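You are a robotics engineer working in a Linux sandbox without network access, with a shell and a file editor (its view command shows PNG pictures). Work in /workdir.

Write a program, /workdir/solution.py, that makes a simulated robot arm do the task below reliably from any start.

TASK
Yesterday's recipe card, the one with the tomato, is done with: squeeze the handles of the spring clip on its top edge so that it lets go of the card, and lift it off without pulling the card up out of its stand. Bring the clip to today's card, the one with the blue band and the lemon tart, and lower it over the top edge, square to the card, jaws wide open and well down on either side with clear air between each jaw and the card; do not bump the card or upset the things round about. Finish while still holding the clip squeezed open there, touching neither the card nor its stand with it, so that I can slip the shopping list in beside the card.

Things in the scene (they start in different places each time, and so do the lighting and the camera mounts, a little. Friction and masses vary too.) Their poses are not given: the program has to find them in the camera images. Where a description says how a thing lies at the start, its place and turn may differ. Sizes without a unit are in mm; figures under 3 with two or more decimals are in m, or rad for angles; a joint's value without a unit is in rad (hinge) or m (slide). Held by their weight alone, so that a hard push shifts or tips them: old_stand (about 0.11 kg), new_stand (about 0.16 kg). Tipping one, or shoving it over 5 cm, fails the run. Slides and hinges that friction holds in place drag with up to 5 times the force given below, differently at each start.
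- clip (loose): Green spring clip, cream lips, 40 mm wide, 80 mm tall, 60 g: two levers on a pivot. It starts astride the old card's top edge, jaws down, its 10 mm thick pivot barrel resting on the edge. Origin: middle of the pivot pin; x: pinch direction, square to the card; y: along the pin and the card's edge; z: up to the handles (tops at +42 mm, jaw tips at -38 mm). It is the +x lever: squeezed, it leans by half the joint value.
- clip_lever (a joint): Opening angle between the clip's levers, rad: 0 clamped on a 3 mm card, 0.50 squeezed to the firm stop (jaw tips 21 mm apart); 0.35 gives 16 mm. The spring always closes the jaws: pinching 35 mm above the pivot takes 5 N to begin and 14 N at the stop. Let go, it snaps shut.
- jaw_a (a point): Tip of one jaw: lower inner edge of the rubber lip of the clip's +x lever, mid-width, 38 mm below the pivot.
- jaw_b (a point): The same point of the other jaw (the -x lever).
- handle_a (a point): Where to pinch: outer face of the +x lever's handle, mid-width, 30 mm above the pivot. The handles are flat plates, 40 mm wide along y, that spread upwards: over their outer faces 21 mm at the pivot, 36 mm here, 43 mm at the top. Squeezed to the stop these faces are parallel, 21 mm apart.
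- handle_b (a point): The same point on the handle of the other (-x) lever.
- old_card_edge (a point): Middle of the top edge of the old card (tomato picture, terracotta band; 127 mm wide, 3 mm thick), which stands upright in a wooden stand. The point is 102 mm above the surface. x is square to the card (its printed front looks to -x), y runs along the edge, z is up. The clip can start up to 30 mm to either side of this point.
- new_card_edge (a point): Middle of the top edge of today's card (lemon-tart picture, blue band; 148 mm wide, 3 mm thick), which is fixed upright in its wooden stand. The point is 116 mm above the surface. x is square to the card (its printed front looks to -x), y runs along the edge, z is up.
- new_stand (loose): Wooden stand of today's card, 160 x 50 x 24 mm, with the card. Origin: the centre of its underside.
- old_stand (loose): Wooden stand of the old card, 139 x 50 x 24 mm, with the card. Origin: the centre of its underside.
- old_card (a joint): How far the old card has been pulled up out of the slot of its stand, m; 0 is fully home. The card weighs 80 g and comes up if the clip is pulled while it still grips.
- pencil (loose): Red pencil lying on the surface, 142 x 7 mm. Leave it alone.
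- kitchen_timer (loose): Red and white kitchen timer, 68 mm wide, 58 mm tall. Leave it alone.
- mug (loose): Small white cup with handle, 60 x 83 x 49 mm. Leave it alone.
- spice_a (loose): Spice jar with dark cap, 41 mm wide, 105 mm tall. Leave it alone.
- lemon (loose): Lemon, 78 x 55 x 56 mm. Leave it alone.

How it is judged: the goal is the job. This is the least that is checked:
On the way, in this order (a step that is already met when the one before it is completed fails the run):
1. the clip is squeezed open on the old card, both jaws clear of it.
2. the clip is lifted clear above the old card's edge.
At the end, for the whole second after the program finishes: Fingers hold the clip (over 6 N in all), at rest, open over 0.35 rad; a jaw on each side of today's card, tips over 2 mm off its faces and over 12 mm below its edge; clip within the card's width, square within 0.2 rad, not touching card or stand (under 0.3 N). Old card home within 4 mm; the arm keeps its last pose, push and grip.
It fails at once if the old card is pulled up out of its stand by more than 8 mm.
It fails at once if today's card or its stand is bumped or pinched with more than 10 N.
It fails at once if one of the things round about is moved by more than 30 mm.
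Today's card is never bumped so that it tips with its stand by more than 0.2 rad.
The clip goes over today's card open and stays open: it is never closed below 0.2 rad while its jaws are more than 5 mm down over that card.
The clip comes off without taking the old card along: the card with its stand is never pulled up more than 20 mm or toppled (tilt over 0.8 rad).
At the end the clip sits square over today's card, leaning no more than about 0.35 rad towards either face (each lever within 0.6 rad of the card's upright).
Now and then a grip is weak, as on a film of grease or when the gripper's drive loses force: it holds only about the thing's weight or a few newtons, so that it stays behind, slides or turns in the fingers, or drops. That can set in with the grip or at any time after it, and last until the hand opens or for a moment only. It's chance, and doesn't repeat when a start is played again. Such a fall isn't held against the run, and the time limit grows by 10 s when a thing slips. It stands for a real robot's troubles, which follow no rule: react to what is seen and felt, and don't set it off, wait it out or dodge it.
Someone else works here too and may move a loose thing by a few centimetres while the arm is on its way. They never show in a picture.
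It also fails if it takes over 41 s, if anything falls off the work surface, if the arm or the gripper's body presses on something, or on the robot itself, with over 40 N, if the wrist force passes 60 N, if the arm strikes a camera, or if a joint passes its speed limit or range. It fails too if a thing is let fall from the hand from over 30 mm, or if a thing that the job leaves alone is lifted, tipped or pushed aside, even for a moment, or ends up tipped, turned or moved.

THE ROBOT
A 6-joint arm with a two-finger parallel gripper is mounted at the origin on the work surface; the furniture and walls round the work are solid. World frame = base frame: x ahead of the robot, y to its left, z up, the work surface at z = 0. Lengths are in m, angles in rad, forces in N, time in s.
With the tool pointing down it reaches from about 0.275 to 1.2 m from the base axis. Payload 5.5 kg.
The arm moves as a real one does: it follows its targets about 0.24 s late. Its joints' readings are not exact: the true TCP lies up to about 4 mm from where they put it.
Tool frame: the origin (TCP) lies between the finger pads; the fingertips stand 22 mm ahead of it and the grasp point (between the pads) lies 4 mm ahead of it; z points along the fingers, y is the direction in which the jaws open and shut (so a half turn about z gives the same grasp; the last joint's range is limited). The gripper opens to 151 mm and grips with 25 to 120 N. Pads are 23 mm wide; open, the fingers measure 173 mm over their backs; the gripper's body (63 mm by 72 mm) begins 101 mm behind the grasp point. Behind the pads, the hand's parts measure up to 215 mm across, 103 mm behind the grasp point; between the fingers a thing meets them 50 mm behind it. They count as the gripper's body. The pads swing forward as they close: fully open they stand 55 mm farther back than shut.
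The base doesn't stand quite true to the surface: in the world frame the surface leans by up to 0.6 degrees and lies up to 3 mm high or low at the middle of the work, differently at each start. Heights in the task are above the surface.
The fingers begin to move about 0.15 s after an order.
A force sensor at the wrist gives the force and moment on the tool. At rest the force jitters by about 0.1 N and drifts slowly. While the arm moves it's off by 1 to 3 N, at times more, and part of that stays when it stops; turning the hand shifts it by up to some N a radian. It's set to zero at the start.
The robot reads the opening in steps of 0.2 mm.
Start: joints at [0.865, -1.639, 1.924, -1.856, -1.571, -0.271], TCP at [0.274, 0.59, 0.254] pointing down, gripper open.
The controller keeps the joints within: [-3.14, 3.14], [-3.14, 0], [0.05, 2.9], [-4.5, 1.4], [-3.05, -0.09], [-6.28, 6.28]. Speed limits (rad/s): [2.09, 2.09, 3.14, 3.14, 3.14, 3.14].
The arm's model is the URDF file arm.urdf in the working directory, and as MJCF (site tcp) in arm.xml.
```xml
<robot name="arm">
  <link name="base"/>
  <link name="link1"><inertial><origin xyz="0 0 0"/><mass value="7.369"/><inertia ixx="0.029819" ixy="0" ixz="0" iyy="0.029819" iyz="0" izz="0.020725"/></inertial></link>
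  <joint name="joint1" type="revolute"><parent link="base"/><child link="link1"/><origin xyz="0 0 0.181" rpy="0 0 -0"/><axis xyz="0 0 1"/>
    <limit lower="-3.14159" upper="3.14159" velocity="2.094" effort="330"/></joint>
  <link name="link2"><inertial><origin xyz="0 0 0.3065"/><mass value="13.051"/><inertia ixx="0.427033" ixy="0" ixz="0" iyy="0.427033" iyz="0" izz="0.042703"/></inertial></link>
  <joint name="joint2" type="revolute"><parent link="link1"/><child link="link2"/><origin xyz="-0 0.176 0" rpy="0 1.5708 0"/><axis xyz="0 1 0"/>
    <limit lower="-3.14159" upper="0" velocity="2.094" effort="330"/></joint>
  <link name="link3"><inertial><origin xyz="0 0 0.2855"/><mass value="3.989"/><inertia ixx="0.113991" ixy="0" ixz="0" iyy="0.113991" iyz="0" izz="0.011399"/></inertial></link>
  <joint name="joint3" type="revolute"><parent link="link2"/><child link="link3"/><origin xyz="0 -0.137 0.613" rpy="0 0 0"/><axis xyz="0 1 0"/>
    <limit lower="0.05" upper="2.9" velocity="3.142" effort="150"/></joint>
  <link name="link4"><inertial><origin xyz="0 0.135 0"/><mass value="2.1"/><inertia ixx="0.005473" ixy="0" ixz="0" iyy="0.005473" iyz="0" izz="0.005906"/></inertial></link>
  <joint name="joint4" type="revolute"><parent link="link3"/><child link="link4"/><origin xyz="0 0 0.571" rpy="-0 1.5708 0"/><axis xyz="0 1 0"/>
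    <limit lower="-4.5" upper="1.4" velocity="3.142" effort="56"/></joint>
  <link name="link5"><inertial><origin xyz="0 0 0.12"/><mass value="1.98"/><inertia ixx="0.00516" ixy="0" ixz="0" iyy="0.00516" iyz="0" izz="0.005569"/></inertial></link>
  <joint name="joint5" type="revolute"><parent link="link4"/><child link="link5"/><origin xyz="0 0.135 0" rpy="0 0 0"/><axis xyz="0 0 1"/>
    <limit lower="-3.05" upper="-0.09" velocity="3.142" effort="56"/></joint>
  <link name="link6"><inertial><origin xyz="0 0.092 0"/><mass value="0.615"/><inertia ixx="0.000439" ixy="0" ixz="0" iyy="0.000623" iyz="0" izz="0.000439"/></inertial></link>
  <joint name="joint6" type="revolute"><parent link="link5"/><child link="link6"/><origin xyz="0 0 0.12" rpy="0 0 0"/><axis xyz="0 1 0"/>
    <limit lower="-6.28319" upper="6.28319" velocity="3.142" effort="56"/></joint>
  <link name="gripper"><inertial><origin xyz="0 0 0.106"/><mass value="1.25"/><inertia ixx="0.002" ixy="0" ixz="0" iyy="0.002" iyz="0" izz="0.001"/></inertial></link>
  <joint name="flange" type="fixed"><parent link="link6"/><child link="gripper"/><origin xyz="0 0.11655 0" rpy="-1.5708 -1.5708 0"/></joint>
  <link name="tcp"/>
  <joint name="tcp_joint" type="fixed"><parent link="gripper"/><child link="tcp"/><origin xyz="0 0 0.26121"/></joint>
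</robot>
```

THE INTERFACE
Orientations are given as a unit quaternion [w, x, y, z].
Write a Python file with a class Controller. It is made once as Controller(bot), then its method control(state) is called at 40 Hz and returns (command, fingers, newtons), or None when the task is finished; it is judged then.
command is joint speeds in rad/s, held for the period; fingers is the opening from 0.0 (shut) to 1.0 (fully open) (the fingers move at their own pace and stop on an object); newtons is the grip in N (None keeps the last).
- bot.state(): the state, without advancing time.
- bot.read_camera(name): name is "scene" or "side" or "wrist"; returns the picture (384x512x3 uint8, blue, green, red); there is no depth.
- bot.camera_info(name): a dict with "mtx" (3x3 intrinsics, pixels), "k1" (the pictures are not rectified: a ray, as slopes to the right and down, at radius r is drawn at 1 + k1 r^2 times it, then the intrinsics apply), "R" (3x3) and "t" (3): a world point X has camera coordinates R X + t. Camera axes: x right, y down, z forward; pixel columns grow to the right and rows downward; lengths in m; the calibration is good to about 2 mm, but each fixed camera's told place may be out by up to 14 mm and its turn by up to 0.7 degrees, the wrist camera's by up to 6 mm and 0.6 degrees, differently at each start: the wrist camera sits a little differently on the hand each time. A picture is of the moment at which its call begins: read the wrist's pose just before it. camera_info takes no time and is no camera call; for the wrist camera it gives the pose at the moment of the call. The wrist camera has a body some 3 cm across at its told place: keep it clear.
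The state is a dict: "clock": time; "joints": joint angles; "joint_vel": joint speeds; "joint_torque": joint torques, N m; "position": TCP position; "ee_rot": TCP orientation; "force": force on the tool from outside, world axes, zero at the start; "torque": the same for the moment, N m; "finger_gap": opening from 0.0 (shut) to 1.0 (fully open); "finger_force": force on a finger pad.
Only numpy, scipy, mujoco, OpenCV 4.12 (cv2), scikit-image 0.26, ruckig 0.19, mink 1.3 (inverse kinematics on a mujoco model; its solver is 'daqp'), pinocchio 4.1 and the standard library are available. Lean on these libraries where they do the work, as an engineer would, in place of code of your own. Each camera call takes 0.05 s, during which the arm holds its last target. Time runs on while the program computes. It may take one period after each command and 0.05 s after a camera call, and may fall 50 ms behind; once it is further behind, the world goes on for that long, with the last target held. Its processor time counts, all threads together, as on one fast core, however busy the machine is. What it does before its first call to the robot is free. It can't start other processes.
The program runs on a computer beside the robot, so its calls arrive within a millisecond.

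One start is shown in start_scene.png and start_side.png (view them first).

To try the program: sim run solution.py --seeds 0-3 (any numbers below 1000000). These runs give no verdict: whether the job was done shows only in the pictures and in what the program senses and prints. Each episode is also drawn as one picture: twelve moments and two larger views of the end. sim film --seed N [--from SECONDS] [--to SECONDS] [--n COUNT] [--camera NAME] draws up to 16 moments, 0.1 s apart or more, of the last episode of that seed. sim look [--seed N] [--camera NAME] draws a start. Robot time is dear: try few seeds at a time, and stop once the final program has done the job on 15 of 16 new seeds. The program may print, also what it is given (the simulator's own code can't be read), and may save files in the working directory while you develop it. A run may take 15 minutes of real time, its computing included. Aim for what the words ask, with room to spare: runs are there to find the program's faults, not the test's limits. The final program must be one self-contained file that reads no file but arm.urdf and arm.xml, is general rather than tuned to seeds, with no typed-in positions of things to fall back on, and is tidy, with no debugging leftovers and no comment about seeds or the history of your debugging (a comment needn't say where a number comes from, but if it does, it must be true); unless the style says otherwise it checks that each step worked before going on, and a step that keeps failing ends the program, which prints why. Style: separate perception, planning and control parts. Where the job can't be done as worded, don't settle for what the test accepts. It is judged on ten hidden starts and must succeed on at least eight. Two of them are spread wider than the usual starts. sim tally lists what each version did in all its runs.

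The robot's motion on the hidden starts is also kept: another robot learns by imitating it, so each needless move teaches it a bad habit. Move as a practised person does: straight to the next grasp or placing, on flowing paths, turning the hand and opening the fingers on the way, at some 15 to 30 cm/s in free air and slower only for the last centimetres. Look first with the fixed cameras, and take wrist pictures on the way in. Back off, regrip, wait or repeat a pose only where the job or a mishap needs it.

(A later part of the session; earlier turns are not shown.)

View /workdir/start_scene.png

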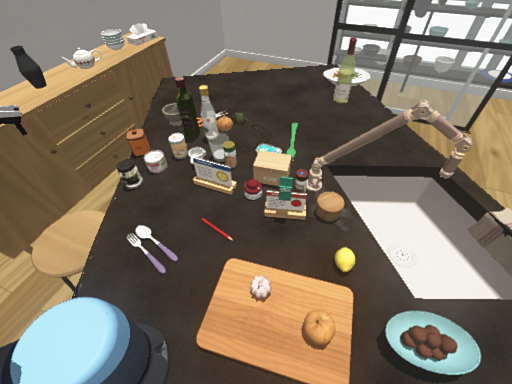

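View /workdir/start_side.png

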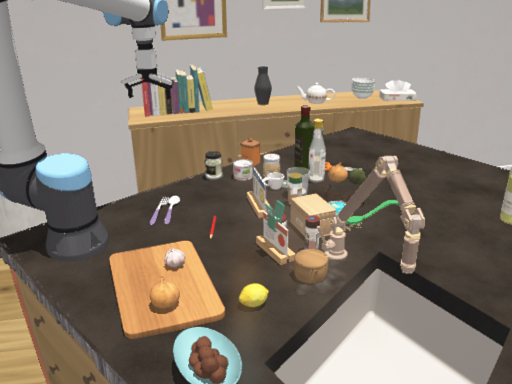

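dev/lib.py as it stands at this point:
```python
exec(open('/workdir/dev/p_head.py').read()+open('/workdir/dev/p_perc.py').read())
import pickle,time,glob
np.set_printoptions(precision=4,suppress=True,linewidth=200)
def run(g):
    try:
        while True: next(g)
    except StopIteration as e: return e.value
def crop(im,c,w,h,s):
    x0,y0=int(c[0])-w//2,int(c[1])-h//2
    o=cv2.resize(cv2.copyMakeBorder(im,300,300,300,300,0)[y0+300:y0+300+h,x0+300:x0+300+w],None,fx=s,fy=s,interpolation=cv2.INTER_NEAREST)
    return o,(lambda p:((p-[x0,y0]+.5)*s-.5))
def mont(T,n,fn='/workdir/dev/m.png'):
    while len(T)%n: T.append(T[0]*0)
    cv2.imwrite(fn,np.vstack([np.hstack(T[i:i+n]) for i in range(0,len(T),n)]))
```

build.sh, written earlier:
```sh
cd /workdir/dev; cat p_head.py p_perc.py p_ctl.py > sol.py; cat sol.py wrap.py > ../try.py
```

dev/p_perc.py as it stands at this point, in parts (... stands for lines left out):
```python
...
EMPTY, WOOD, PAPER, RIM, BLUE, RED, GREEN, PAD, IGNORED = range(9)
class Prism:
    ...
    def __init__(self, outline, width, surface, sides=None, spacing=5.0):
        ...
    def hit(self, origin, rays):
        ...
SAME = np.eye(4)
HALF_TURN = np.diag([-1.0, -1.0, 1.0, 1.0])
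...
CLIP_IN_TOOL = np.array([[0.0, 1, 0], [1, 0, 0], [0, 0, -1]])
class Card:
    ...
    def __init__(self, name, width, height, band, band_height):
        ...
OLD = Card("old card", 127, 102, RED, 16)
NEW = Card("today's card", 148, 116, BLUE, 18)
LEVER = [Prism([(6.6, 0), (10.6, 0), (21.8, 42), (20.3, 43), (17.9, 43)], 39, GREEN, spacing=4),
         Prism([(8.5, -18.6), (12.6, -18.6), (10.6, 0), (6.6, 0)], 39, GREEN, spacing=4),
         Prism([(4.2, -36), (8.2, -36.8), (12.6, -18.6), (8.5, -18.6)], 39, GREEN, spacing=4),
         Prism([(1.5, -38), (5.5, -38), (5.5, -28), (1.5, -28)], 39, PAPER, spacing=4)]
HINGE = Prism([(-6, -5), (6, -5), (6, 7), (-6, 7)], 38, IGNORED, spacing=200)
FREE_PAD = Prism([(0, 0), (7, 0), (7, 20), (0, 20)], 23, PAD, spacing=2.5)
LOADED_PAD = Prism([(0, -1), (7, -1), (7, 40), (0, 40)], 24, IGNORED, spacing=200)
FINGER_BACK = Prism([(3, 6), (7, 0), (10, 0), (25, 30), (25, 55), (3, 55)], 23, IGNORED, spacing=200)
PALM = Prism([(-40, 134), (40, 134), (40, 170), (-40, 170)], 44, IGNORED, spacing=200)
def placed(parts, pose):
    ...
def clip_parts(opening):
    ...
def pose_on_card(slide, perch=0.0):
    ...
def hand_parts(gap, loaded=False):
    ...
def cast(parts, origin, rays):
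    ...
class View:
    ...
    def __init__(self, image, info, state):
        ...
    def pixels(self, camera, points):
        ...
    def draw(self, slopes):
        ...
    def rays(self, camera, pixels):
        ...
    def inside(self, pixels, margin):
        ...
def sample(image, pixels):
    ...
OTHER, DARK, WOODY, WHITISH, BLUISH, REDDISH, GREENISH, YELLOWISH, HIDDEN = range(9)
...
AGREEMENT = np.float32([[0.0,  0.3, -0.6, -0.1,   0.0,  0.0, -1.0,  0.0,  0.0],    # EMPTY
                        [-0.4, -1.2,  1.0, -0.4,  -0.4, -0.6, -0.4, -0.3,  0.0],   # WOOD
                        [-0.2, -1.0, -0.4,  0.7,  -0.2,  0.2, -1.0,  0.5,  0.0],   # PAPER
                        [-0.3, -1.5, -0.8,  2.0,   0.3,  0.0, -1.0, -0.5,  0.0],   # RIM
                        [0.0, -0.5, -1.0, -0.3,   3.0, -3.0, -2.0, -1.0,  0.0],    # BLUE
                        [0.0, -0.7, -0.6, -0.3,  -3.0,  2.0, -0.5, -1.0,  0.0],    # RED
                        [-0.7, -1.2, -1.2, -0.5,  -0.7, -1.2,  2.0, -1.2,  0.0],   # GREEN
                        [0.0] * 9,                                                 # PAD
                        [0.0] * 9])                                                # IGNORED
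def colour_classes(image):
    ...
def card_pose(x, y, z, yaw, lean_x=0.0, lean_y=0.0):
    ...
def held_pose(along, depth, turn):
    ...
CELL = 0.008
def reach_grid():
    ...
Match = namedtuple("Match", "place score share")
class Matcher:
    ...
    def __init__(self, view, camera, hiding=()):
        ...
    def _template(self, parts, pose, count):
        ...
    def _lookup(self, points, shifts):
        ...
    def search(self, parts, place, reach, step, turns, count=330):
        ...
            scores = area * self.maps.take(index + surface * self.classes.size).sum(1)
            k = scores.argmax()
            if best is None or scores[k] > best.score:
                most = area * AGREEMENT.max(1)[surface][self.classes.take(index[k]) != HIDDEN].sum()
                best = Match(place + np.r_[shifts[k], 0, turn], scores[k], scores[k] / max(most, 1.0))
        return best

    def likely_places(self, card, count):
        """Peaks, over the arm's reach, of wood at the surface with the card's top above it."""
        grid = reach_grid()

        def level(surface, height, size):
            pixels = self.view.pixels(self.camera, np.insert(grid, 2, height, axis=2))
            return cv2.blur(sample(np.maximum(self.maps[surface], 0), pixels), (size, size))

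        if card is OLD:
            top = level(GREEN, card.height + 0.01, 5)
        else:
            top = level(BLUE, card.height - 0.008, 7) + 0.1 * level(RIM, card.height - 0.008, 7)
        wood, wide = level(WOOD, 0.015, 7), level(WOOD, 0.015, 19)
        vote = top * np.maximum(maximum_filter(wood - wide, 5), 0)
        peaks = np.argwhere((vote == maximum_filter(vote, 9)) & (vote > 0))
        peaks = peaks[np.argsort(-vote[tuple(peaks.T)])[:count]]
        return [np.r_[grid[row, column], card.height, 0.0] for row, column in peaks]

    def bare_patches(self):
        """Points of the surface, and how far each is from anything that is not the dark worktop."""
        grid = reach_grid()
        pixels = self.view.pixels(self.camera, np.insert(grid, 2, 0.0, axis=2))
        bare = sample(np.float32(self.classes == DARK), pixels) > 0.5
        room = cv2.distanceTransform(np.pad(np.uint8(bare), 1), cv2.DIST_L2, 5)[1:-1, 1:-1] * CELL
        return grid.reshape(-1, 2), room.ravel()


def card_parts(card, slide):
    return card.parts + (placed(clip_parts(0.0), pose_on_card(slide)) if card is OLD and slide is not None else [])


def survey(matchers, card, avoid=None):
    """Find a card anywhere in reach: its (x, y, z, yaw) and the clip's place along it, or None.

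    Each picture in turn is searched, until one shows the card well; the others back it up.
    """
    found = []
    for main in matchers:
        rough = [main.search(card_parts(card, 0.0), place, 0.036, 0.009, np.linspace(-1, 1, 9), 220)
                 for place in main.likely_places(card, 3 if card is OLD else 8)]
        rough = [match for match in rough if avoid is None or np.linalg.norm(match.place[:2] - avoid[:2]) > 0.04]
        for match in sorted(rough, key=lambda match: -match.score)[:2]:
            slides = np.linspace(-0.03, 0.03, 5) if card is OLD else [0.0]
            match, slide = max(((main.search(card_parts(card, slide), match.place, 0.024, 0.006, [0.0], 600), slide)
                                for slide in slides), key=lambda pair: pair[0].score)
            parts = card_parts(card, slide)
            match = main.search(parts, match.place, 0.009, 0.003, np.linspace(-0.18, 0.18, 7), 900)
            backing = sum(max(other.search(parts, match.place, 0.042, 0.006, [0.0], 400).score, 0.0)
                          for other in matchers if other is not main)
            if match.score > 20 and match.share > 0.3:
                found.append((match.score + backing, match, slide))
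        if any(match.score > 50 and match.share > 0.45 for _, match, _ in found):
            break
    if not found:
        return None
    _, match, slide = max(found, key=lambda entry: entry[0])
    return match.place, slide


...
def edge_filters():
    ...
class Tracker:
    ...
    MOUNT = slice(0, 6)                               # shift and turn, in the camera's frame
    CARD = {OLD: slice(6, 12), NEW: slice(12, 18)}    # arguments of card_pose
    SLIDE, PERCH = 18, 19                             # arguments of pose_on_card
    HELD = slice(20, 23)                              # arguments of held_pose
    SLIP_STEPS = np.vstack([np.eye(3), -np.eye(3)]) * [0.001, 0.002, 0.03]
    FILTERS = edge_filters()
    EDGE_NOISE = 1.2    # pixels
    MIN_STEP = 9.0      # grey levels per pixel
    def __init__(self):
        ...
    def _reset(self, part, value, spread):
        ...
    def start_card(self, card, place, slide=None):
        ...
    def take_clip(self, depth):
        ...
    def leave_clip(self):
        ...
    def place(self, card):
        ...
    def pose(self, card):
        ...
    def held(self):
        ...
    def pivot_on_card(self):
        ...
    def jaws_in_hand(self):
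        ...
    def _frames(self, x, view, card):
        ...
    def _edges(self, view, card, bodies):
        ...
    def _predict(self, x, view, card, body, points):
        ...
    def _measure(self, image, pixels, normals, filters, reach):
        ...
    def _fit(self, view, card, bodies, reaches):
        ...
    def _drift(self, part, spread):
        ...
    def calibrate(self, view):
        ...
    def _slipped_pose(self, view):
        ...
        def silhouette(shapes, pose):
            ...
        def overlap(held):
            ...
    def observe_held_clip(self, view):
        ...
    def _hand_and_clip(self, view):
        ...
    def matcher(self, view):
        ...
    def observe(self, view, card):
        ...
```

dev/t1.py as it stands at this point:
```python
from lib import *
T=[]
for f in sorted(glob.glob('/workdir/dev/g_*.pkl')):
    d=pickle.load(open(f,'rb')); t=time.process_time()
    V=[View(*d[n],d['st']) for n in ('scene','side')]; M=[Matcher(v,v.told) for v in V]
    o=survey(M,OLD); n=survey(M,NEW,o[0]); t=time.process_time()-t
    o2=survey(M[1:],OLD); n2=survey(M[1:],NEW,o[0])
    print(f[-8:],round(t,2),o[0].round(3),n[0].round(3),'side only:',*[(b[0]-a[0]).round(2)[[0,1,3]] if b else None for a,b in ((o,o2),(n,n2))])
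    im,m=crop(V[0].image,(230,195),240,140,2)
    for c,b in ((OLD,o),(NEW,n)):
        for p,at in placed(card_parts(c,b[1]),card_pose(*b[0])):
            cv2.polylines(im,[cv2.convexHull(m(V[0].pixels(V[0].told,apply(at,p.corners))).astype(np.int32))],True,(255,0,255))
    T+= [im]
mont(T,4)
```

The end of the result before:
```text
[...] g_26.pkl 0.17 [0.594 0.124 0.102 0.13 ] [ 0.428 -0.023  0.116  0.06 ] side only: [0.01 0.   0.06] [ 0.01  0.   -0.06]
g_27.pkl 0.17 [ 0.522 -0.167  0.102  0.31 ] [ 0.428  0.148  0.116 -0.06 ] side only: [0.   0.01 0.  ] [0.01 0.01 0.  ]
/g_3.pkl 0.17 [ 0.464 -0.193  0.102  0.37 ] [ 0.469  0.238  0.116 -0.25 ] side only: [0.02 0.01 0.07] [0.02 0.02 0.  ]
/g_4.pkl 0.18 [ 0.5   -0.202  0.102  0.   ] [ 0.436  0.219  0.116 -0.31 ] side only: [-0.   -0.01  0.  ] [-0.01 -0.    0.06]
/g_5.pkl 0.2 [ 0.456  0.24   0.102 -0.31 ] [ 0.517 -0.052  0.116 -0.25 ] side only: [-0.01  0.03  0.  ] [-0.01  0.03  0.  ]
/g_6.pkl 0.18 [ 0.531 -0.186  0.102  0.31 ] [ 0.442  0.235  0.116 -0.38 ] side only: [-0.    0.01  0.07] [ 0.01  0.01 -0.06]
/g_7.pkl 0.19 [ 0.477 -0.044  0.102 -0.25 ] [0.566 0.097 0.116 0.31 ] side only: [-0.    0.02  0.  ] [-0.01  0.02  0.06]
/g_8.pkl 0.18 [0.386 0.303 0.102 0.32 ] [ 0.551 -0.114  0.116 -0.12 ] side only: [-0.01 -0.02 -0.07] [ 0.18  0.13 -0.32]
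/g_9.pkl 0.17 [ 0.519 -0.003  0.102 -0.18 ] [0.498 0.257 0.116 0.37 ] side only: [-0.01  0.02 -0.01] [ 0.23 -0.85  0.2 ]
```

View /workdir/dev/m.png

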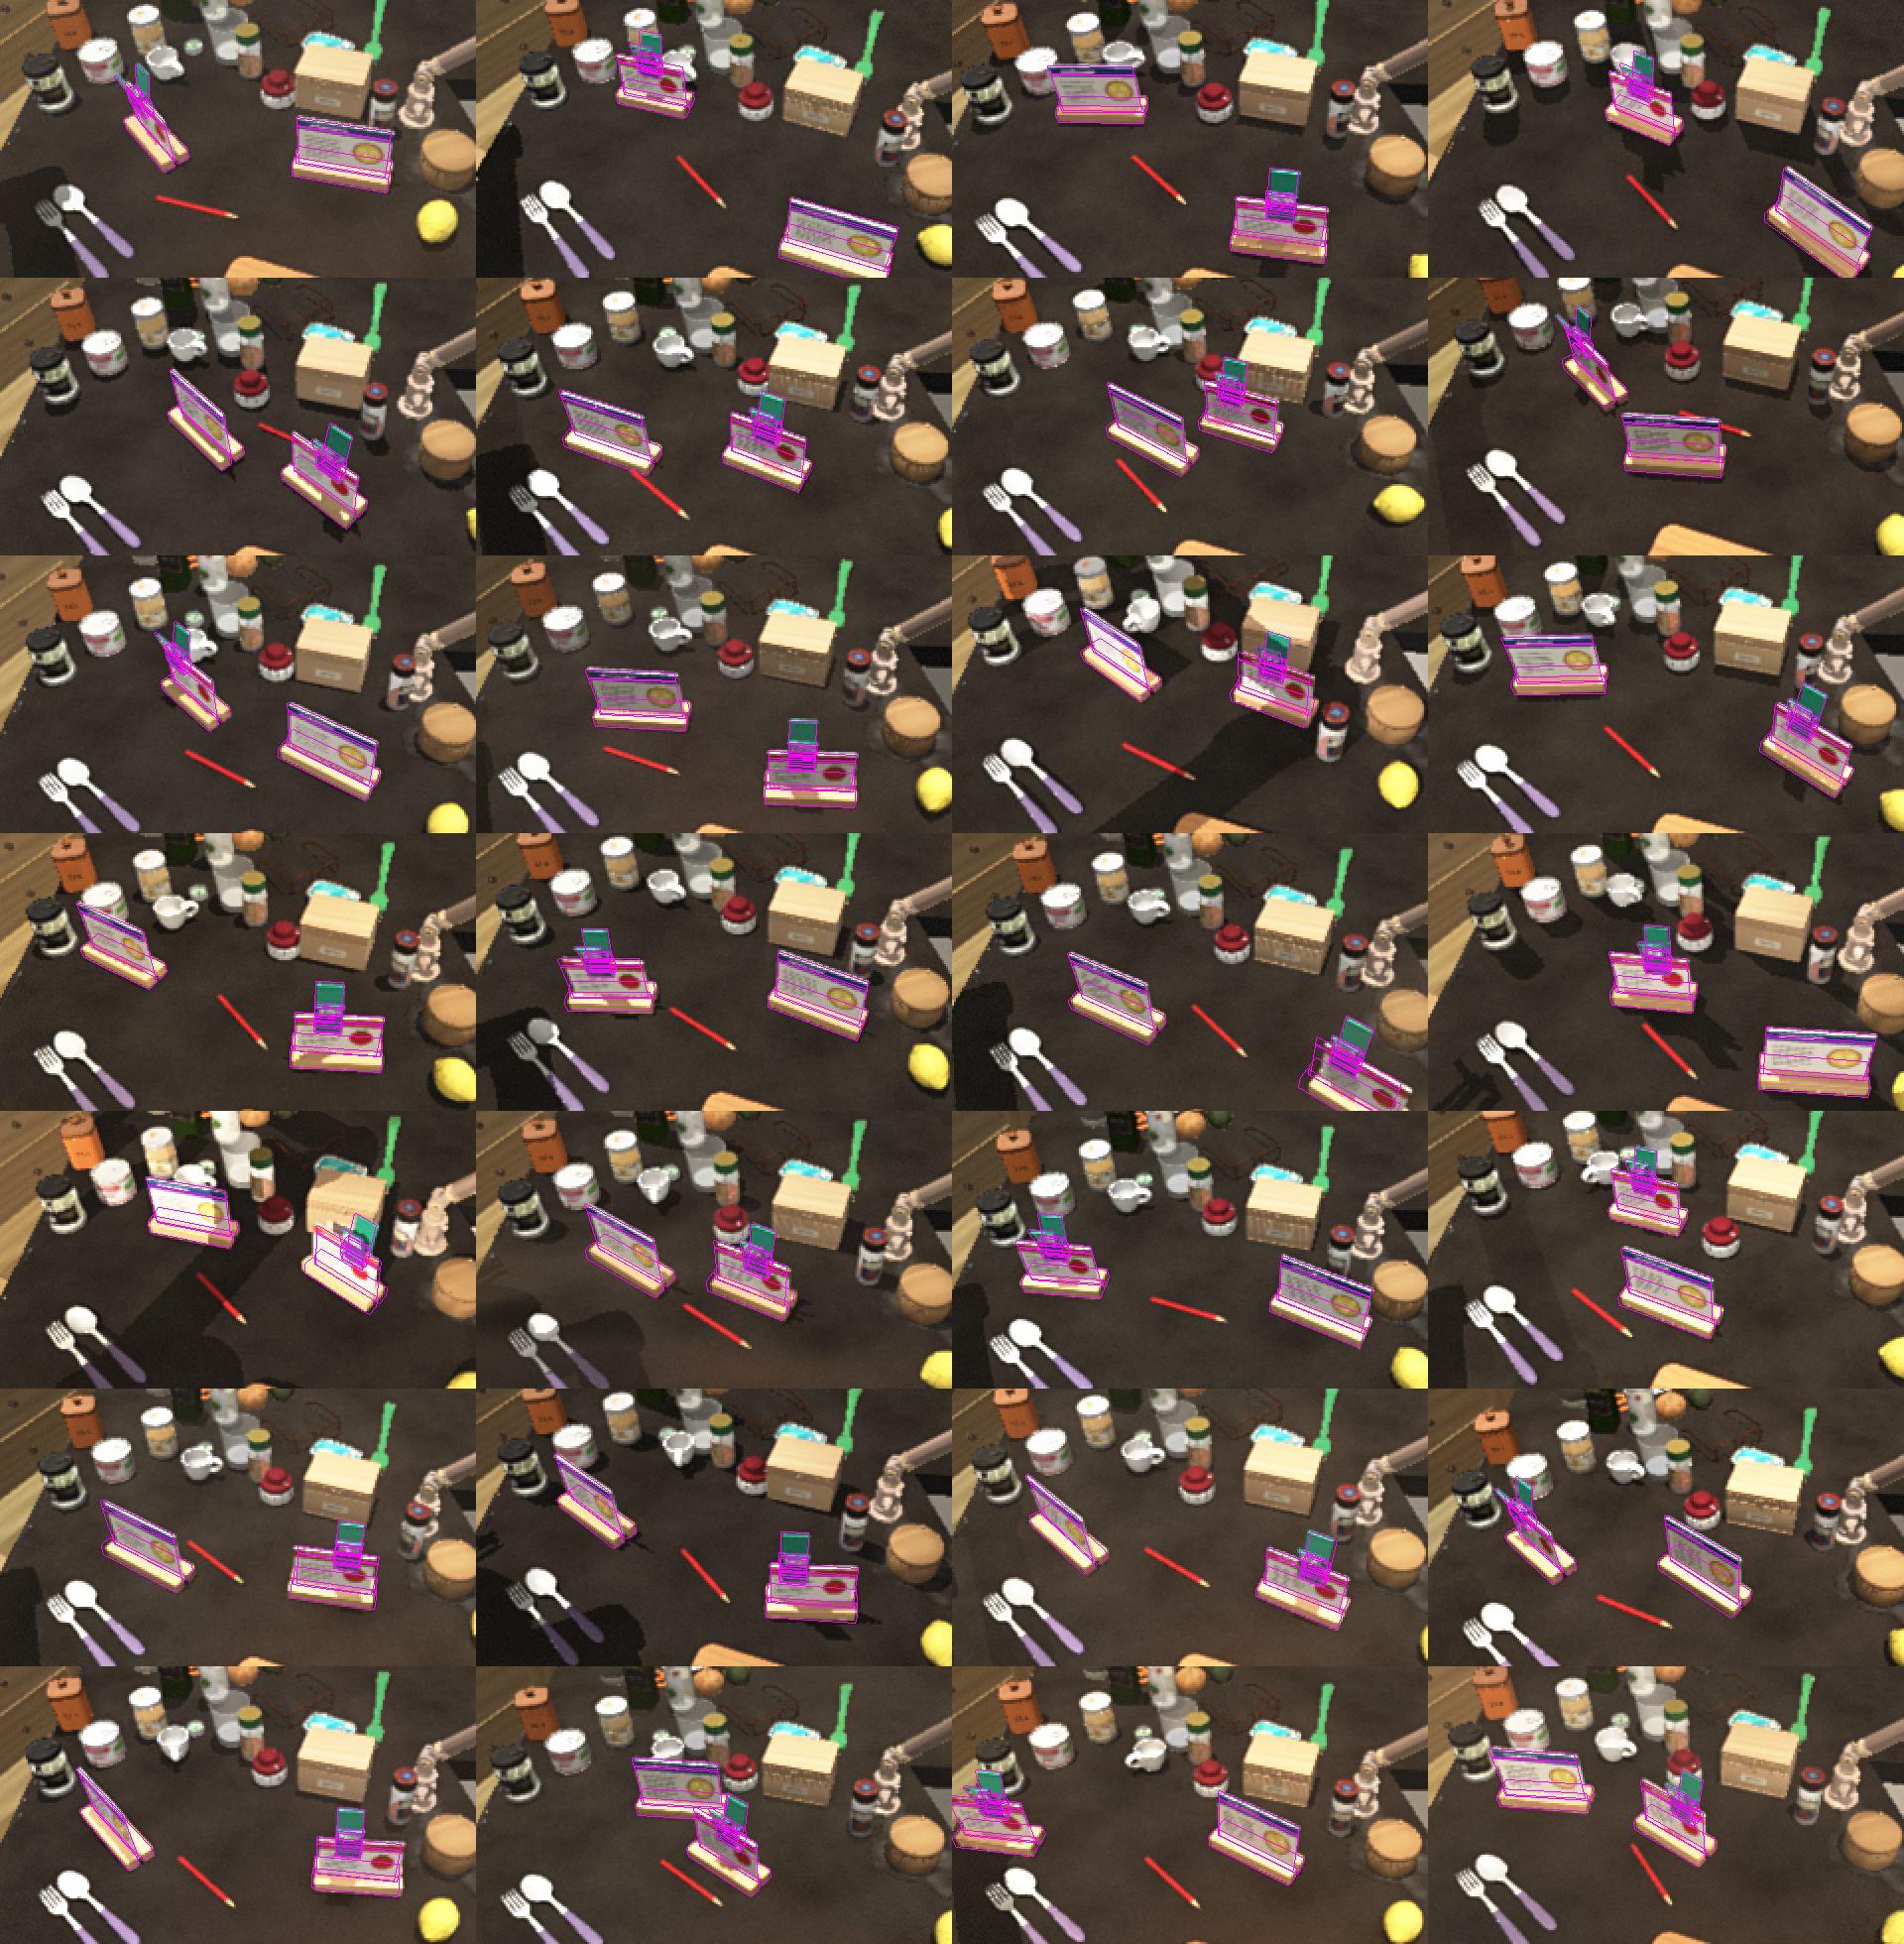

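```bash
cd /workdir/dev; cat > t7.py <<'E'
from lib import *
for f in sorted(glob.glob('/workdir/dev/g_*.pkl')):
    d=pickle.load(open(f,'rb'))
    V=[View(*d[n],d['st']) for n in ('scene','side')]; M=[Matcher(v,v.told) for v in V]
    o=survey(M,OLD)[0]; n=survey(M,NEW,o)[0]; out=[]
    for i,main in enumerate(M):
        r=[main.search(NEW.parts,p,.036,.009,np.linspace(-1,1,9),220) for p in main.likely_places(NEW,8)]
        r=[m for m in r if np.linalg.norm(m.place[:2]-o[:2])>.04]; e=[]
        for m in r:
            m=main.search(NEW.parts,m.place,.024,.006,[0],600); m=main.search(NEW.parts,m.place,.009,.003,np.linspace(-.18,.18,7),900)
            b=M[1-i].search(NEW.parts,m.place,.042,.006,[0],400)
            e.append((np.linalg.norm(m.place[:2]-n[:2])<.08,m.score,m.share,b.score,b.share))
        for tv in (True,False):
            c=[x for x in e if x[0]==tv]
            out.append(('T' if tv else 'F')+(' %3.0f %.2f %3.0f %5.2f'%max(c,key=lambda x:x[1]+x[3])[1:] if c else ' '*19))
    print(f[-7:],' | '.join(out))
E
OMP_NUM_THREADS=1 python t7.py
```

```text
g_0.pkl T 120 0.65  85  0.65 | F   1 0.01  11  0.16 | T  81 0.65 123  0.64 | F  21 0.27  22  0.22
g_1.pkl T 110 0.65  62  0.54 | F  28 0.16 -15 -0.19 | T  67 0.54 112  0.63 | F  32 0.48 -23 -0.15
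_10.pkl T 129 0.68  87  0.59 | F  29 0.17 -10 -0.09 | T  80 0.57 133  0.65 | F  14 0.23   4  0.03
_11.pkl T 109 0.66  49  0.69 | F  11 0.08  21  0.31 | T                    | F  21 0.25  20  0.12
_12.pkl T  72 0.60  36  0.47 | F   4 0.05   9  0.08 | T  34 0.47  81  0.63 | F  24 0.36  -3 -0.02
_13.pkl T  87 0.56  33  0.38 | F  33 0.17 -21 -0.27 | T  44 0.50  49  0.31 | F  23 0.34  -8 -0.06
_14.pkl T  82 0.55  39  0.57 | F  28 0.15 -15 -0.19 | T  39 0.50  84  0.52 | F   8 0.12 -24 -0.13
_15.pkl T 110 0.63  55  0.38 | F   3 0.03 -20 -0.23 | T  48 0.36 108  0.61 | F  14 0.21   4  0.03
_16.pkl T 112 0.67  47  0.59 | F  15 0.09   9  0.13 | T                    | F  22 0.33  12  0.08
_17.pkl T 111 0.61  37  0.26 | F  20 0.20 -14 -0.09 | T  39 0.31 118  0.64 | F  25 0.36   2  0.01
_18.pkl T  83 0.63  42  0.66 | F  18 0.21 -15 -0.15 | T  40 0.62  83  0.63 | F  31 0.45 -35 -0.24
_19.pkl T 125 0.66  92  0.60 | F  28 0.16  14  0.14 | T  88 0.61 126  0.64 | F  11 0.12   3  0.02
g_2.pkl T  81 0.57  30  0.42 | F  16 0.11   6  0.09 | T  32 0.42  85  0.58 | F  25 0.29   3  0.03
_20.pkl T 121 0.67  53  0.55 | F   7 0.05  18  0.26 | T  66 0.63 129  0.67 | F  34 0.49  -2 -0.02
_21.pkl T  87 0.58  39  0.50 | F  33 0.17 -24 -0.25 | T  45 0.55  87  0.56 | F  28 0.41 -10 -0.07
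_22.pkl T 109 0.62  89  0.60 | F  11 0.08   6  0.09 | T  90 0.63 117  0.65 | F  25 0.20   1  0.02
_23.pkl T 112 0.63  59  0.49 | F   9 0.10  27  0.29 | T  60 0.48 116  0.61 | F  53 0.52  40  0.22
_24.pkl T  81 0.58  32  0.48 | F  27 0.15 -16 -0.17 | T  35 0.51  86  0.59 | F  17 0.19  23  0.13
_25.pkl T 123 0.69  48  0.53 | F  35 0.18 -25 -0.23 | T  56 0.60 128  0.68 | F  26 0.45 -27 -0.16
_26.pkl T 112 0.68  48  0.55 | F  29 0.16  -8 -0.10 | T  52 0.61 115  0.70 | F  17 0.24 -23 -0.13
_27.pkl T  75 0.54  34  0.48 | F  15 0.14 -22 -0.14 | T  41 0.54  77  0.52 | F   1 0.02  -8 -0.05
g_3.pkl T  79 0.63  42  0.62 | F   8 0.06  16  0.23 | T  37 0.62  73  0.59 | F  32 0.46 -14 -0.10
g_4.pkl T  65 0.57  25  0.35 | F  30 0.16  -3 -0.04 | T  29 0.46  63  0.56 | F   4 0.07 -18 -0.13
g_5.pkl T  74 0.49  44  0.65 | F   1 0.01  13  0.21 | T  38 0.62  79  0.51 | F  16 0.28   1  0.01
g_6.pkl T  65 0.62  57  0.72 | F   8 0.06  13  0.18 | T  56 0.69  50  0.51 | F  27 0.26 -10 -0.11
g_7.pkl T  94 0.49  68  0.46 | F  30 0.16  -8 -0.10 | T  60 0.42  90  0.45 | F  23 0.25   2  0.02
g_8.pkl T  93 0.55  40  0.52 | F  -9 -0.09  17  0.14 | T                    | F  26 0.34 -33 -0.24
g_9.pkl T  90 0.49  72  0.52 | F  32 0.17  27  0.33 | T  68 0.51  90  0.47 | F  81 0.42  17  0.11
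```

```bash
cd /workdir/dev; python - <<'E'
s=open('p_perc.py').read()
a=s.index("            backing = sum("); b=s.index("    if not found:")
s=s[:a]+'''            backing = other.search(parts, match.place, 0.042, 0.006, [0.0], 400)
            if match.score > 20 and match.share > 0.3:
                merit = match.share + backing.share + 0.002 * (match.score + backing.score)
                found.append((merit, match, slide))
        if any(merit > 1.1 for merit, _, _ in found):
            break
'''+s[b:]
s=s.replace("    for main in matchers:\n","    for main, other in (matchers, matchers[::-1]):\n").replace("Each picture in turn is searched, until one shows the card well; the others back it up.","Two pictures are searched in turn, each backing the other up, until the card is plain in both.")
s=s.replace("main.likely_places(card, 3 if card is OLD else 8)","main.likely_places(card)")
a=s.index("    def likely_places"); b=s.index("    def bare_patches")
s=s[:a]+'''    def likely_places(self, card):
        """Places with a narrow strip of wood on the surface and, if it shows, the card's top above it."""
        grid = reach_grid()

        def level(surface, height, size):
            pixels = self.view.pixels(self.camera, np.insert(grid, 2, height, axis=2))
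            return cv2.blur(sample(np.maximum(self.maps[surface], 0), pixels), (size, size))

        def peaks(vote, count):
            cells = np.argwhere((vote == maximum_filter(vote, 9)) & (vote > 0))
            cells = cells[np.argsort(-vote[tuple(cells.T)])[:count]]
            return [np.r_[grid[row, column], card.height, 0.0] for row, column in cells]

        strip = np.maximum(level(WOOD, 0.015, 7) - level(WOOD, 0.015, 19), 0)
        if card is OLD:
            return peaks(level(GREEN, card.height + 0.01, 5) * maximum_filter(strip, 5), 3)
        top = level(BLUE, card.height - 0.008, 7) + 0.1 * level(RIM, card.height - 0.008, 7)
        return peaks(top * maximum_filter(strip, 5), 6) + peaks(strip, 6)

'''+s[b:]
open('p_perc.py','w').write(s)
E
sed -i 's/survey(M\[1:\],/survey(M[::-1],/g' t1.py; OMP_NUM_THREADS=1 python t1.py | cut -c1-150
sed -i "s/'slid':.011/'slid':.017/" fault.py
cat >> fault.py <<'E'
if MODE=='lost':
    _B3=Controller
    class Controller(_B3):
        def find_cards(s):
            super().find_cards(); s.tracker.x[12:14]+=[-.11,.03]
if MODE=='early':
    _B3=Controller
    class Controller(_B3):
        def control(s,st):
            if s.weak==0 and s.z0 is not None and s.hand[2]-s.z0[2]>.008: s.weak=1; s.t0=s.clock; print('fault on',round(s.clock,2))
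            return super().control(st)
E
sh build.sh; cd ..; for ms in slid:106 blip:111 lost:107 early:110; do m=${ms%:*}; (echo "MODE='$m'"; cat try.py dev/fault.py) > dev/f_$m.py; echo == $m; sim run dev/f_$m.py --seeds ${ms#*:} | cut -c1-220; done
```

```text
/g_0.pkl 0.2 [ 0.485  0.165  0.102 -0.44 ] [ 0.554 -0.168  0.116  0.19 ] side only: [-0.01  0.01  0.  ] [-0.01  0.    0.  ]
/g_1.pkl 0.21 [0.578 0.212 0.102 0.25 ] [ 0.435 -0.231  0.116  0.19 ] side only: [ 0.   -0.03  0.  ] [ 0.01 -0.02  0.  ]
g_10.pkl 0.2 [ 0.43  -0.185  0.102  0.25 ] [0.565 0.222 0.116 0.38 ] side only: [-0.01 -0.    0.  ] [-0.01 -0.    0.  ]
g_11.pkl 0.2 [0.553 0.111 0.102 0.   ] [ 0.466 -0.261  0.116 -0.25 ] side only: [0.02 0.03 0.  ] [ 0.02  0.02 -0.06]
g_12.pkl 0.2 [ 0.474 -0.159  0.102 -0.31 ] [ 0.501  0.083  0.116 -0.38 ] side only: [ 0.   -0.04  0.  ] [ 0.   -0.04  0.  ]
g_13.pkl 0.19 [ 0.502 -0.108  0.102  0.   ] [0.417 0.143 0.116 0.06 ] side only: [-0.    0.06  0.06] [-0.01  0.06  0.  ]
g_14.pkl 0.19 [ 0.572 -0.064  0.102  0.06 ] [ 0.474  0.059  0.116 -0.12 ] side only: [-0.01 -0.03  0.  ] [-0.01 -0.03  0.05]
g_15.pkl 0.27 [ 0.56   0.189  0.102 -0.37 ] [ 0.463 -0.042  0.116  0.37 ] side only: [0. 0. 0.] [-0.03 -0.02  0.  ]
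g_16.pkl 0.21 [ 0.531  0.114  0.102 -0.37 ] [ 0.497 -0.159  0.116 -0.12 ] side only: [-0.   -0.   -0.07] [0. 0. 0.]
g_17.pkl 0.2 [ 0.464 -0.208  0.102  0.38 ] [0.484 0.124 0.116 0.37 ] side only: [-0.   -0.01  0.  ] [ 0.   -0.03 -0.06]
g_18.pkl 0.2 [ 0.594 -0.118  0.102  0.   ] [ 0.545  0.168  0.116 -0.25 ] side only: [-0.01 -0.02  0.  ] [-0.01 -0.03  0.  ]
g_19.pkl 0.2 [ 0.518 -0.258  0.102 -0.25 ] [0.504 0.199 0.116 0.44 ] side only: [-0.02  0.    0.  ] [-0.02 -0.01  0.  ]
/g_2.pkl 0.2 [ 0.494 -0.175  0.102  0.38 ] [ 0.509  0.256  0.116 -0.06 ] side only: [-0.   -0.02  0.06] [0. 0. 0.]
g_20.pkl 0.19 [0.413 0.154 0.102 0.44 ] [ 0.537 -0.176  0.116  0.   ] side only: [ 0.03  0.04 -0.06] [0.03 0.03 0.  ]
g_21.pkl 0.19 [ 0.467 -0.272  0.102 -0.13 ] [0.437 0.131 0.116 0.   ] side only: [-0.   -0.01  0.  ] [0.   0.01 0.  ]
g_22.pkl 0.2 [0.489 0.04  0.102 0.32 ] [ 0.455 -0.261  0.116  0.37 ] side only: [ 0.01 -0.01  0.06] [ 0.01 -0.01  0.01]
g_23.pkl 0.2 [ 0.575 -0.137  0.102 -0.25 ] [0.571 0.173 0.116 0.19 ] side only: [0.02 0.02 0.  ] [0.01 0.02 0.  ]
g_24.pkl 0.19 [ 0.529 -0.058  0.102  0.   ] [ 0.488  0.157  0.116 -0.12 ] side only: [-0.   -0.01  0.  ] [ 0.   -0.01 -0.01]
g_25.pkl 0.19 [0.426 0.232 0.102 0.31 ] [ 0.535 -0.205  0.116 -0.06 ] side only: [-0.01 -0.01 -0.06] [-0. -0.  0.]
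g_26.pkl 0.19 [0.594 0.124 0.102 0.13 ] [ 0.428 -0.023  0.116  0.06 ] side only: [0.01 0.   0.06] [ 0.01  0.01 -0.06]
g_27.pkl 0.2 [ 0.522 -0.167  0.102  0.31 ] [ 0.43   0.147  0.116 -0.06 ] side only: [0.   0.01 0.  ] [ 0.01  0.01 -0.01]
/g_3.pkl 0.19 [ 0.464 -0.193  0.102  0.37 ] [ 0.47   0.241  0.116 -0.19 ] side only: [0.02 0.01 0.07] [ 0.02  0.02 -0.06]
/g_4.pkl 0.29 [ 0.5   -0.202  0.102  0.   ] [ 0.43   0.216  0.116 -0.25 ] side only: [-0.   -0.01  0.  ] [0. 0. 0.]
/g_5.pkl 0.27 [ 0.456  0.24   0.102 -0.31 ] [ 0.517 -0.052  0.116 -0.25 ] side only: [0. 0. 0.] [-0.01  0.02  0.  ]
/g_6.pkl 0.19 [ 0.531 -0.186  0.102  0.31 ] [ 0.442  0.235  0.116 -0.38 ] side only: [-0.    0.01  0.07] [ 0.01  0.01 -0.06]
/g_7.pkl 0.2 [ 0.477 -0.044  0.102 -0.25 ] [0.566 0.097 0.116 0.31 ] side only: [-0.    0.02  0.  ] [-0.01  0.02  0.  ]
/g_8.pkl 0.26 [0.378 0.286 0.102 0.25 ] [ 0.551 -0.114  0.116 -0.12 ] side only: [0. 0. 0.] [-0.01 -0.02 -0.01]
/g_9.pkl 0.18 [ 0.519 -0.003  0.102 -0.18 ] [0.498 0.257 0.116 0.37 ] side only: [-0.01  0.02 -0.01] [0. 0. 0.]
== slid
seed 106: ran (21.4 s, 0.12 s of it while the program computed)
  peaks (forces smoothed over 0.04 s; joint_speed as a share of its limit): {'wrist_N': 22.88, 'joint_speed': 0.28}
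  printed:
    5.5 s: the clip has slipped in the fingers
    5.7 s: backing off from old card
    10.1 s: the clip has slipped in the fingers
    12.5 s: the clip has slipped in the fingers
    14.4 s: the clip has slipped in the fingers
    19.9 s: the clip has slipped in the fingers
    Giving up: the grip on the clip keeps failing
    end 19.9 jaws [-0.4  0.2 19.3] held [-1.1 25.2  2. ] gap 22.0 pics 34 misses 0 minshare [0.75, 0.86]
    tag 98700
seed 106 drawn, picture: /workdir/pics/film_53_106.png
1 run
== blip
seed 111: ran (11.55 s, 0.12 s of it while the program computed)
  peaks (forces smoothed over 0.04 s; joint_speed as a share of its limit): {'wrist_N': 4.8, 'joint_speed': 0.29}
  printed:
    fault on 7.22
    7.4 s: the fingers do not hold the clip open
    fault off 7.53
    end 10.1 jaws [ -0.    0.2 -21.5] held [  1.6  31.  -27.2] gap 18.7 pics 25 misses 0 minshare [0.48, 0.97]
    tag 72659
seed 111 drawn, picture: /workdir/pics/film_54_111.png
1 run
== lost
seed 107: ran (14.19 s, 0.19 s of it while the program computed)
  peaks (forces smoothed over 0.04 s; joint_speed as a share of its limit): {'wrist_N': 3.96, 'joint_speed': 0.32}
  printed:
    9.5 s: today's card is not where it was
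    end 12.7 jaws [ -0.2   0.3 -21.5] held [  2.5  28.6 -33.2] gap 18.9 pics 31 misses 5 minshare [0.69, 0.88]
    tag 06970
seed 107 drawn, picture: /workdir/pics/film_55_107.png
1 run
== early
seed 110: ran (16.88 s, 0.13 s of it while the program computed)
  peaks (forces smoothed over 0.04 s; joint_speed as a share of its limit): {'wrist_N': 6.69, 'joint_speed': 0.29}
  printed:
    fault on 5.36
    5.6 s: the fingers do not hold the clip open
    fault off 10.33
    end 15.4 jaws [ -0.2   0.1 -21.6] held [ 2.5 27.5 -8.7] gap 18.9 pics 29 misses 0 minshare [0.68, 0.94]
    tag 18571
seed 110 drawn, picture: /workdir/pics/film_56_110.png
1 run
```

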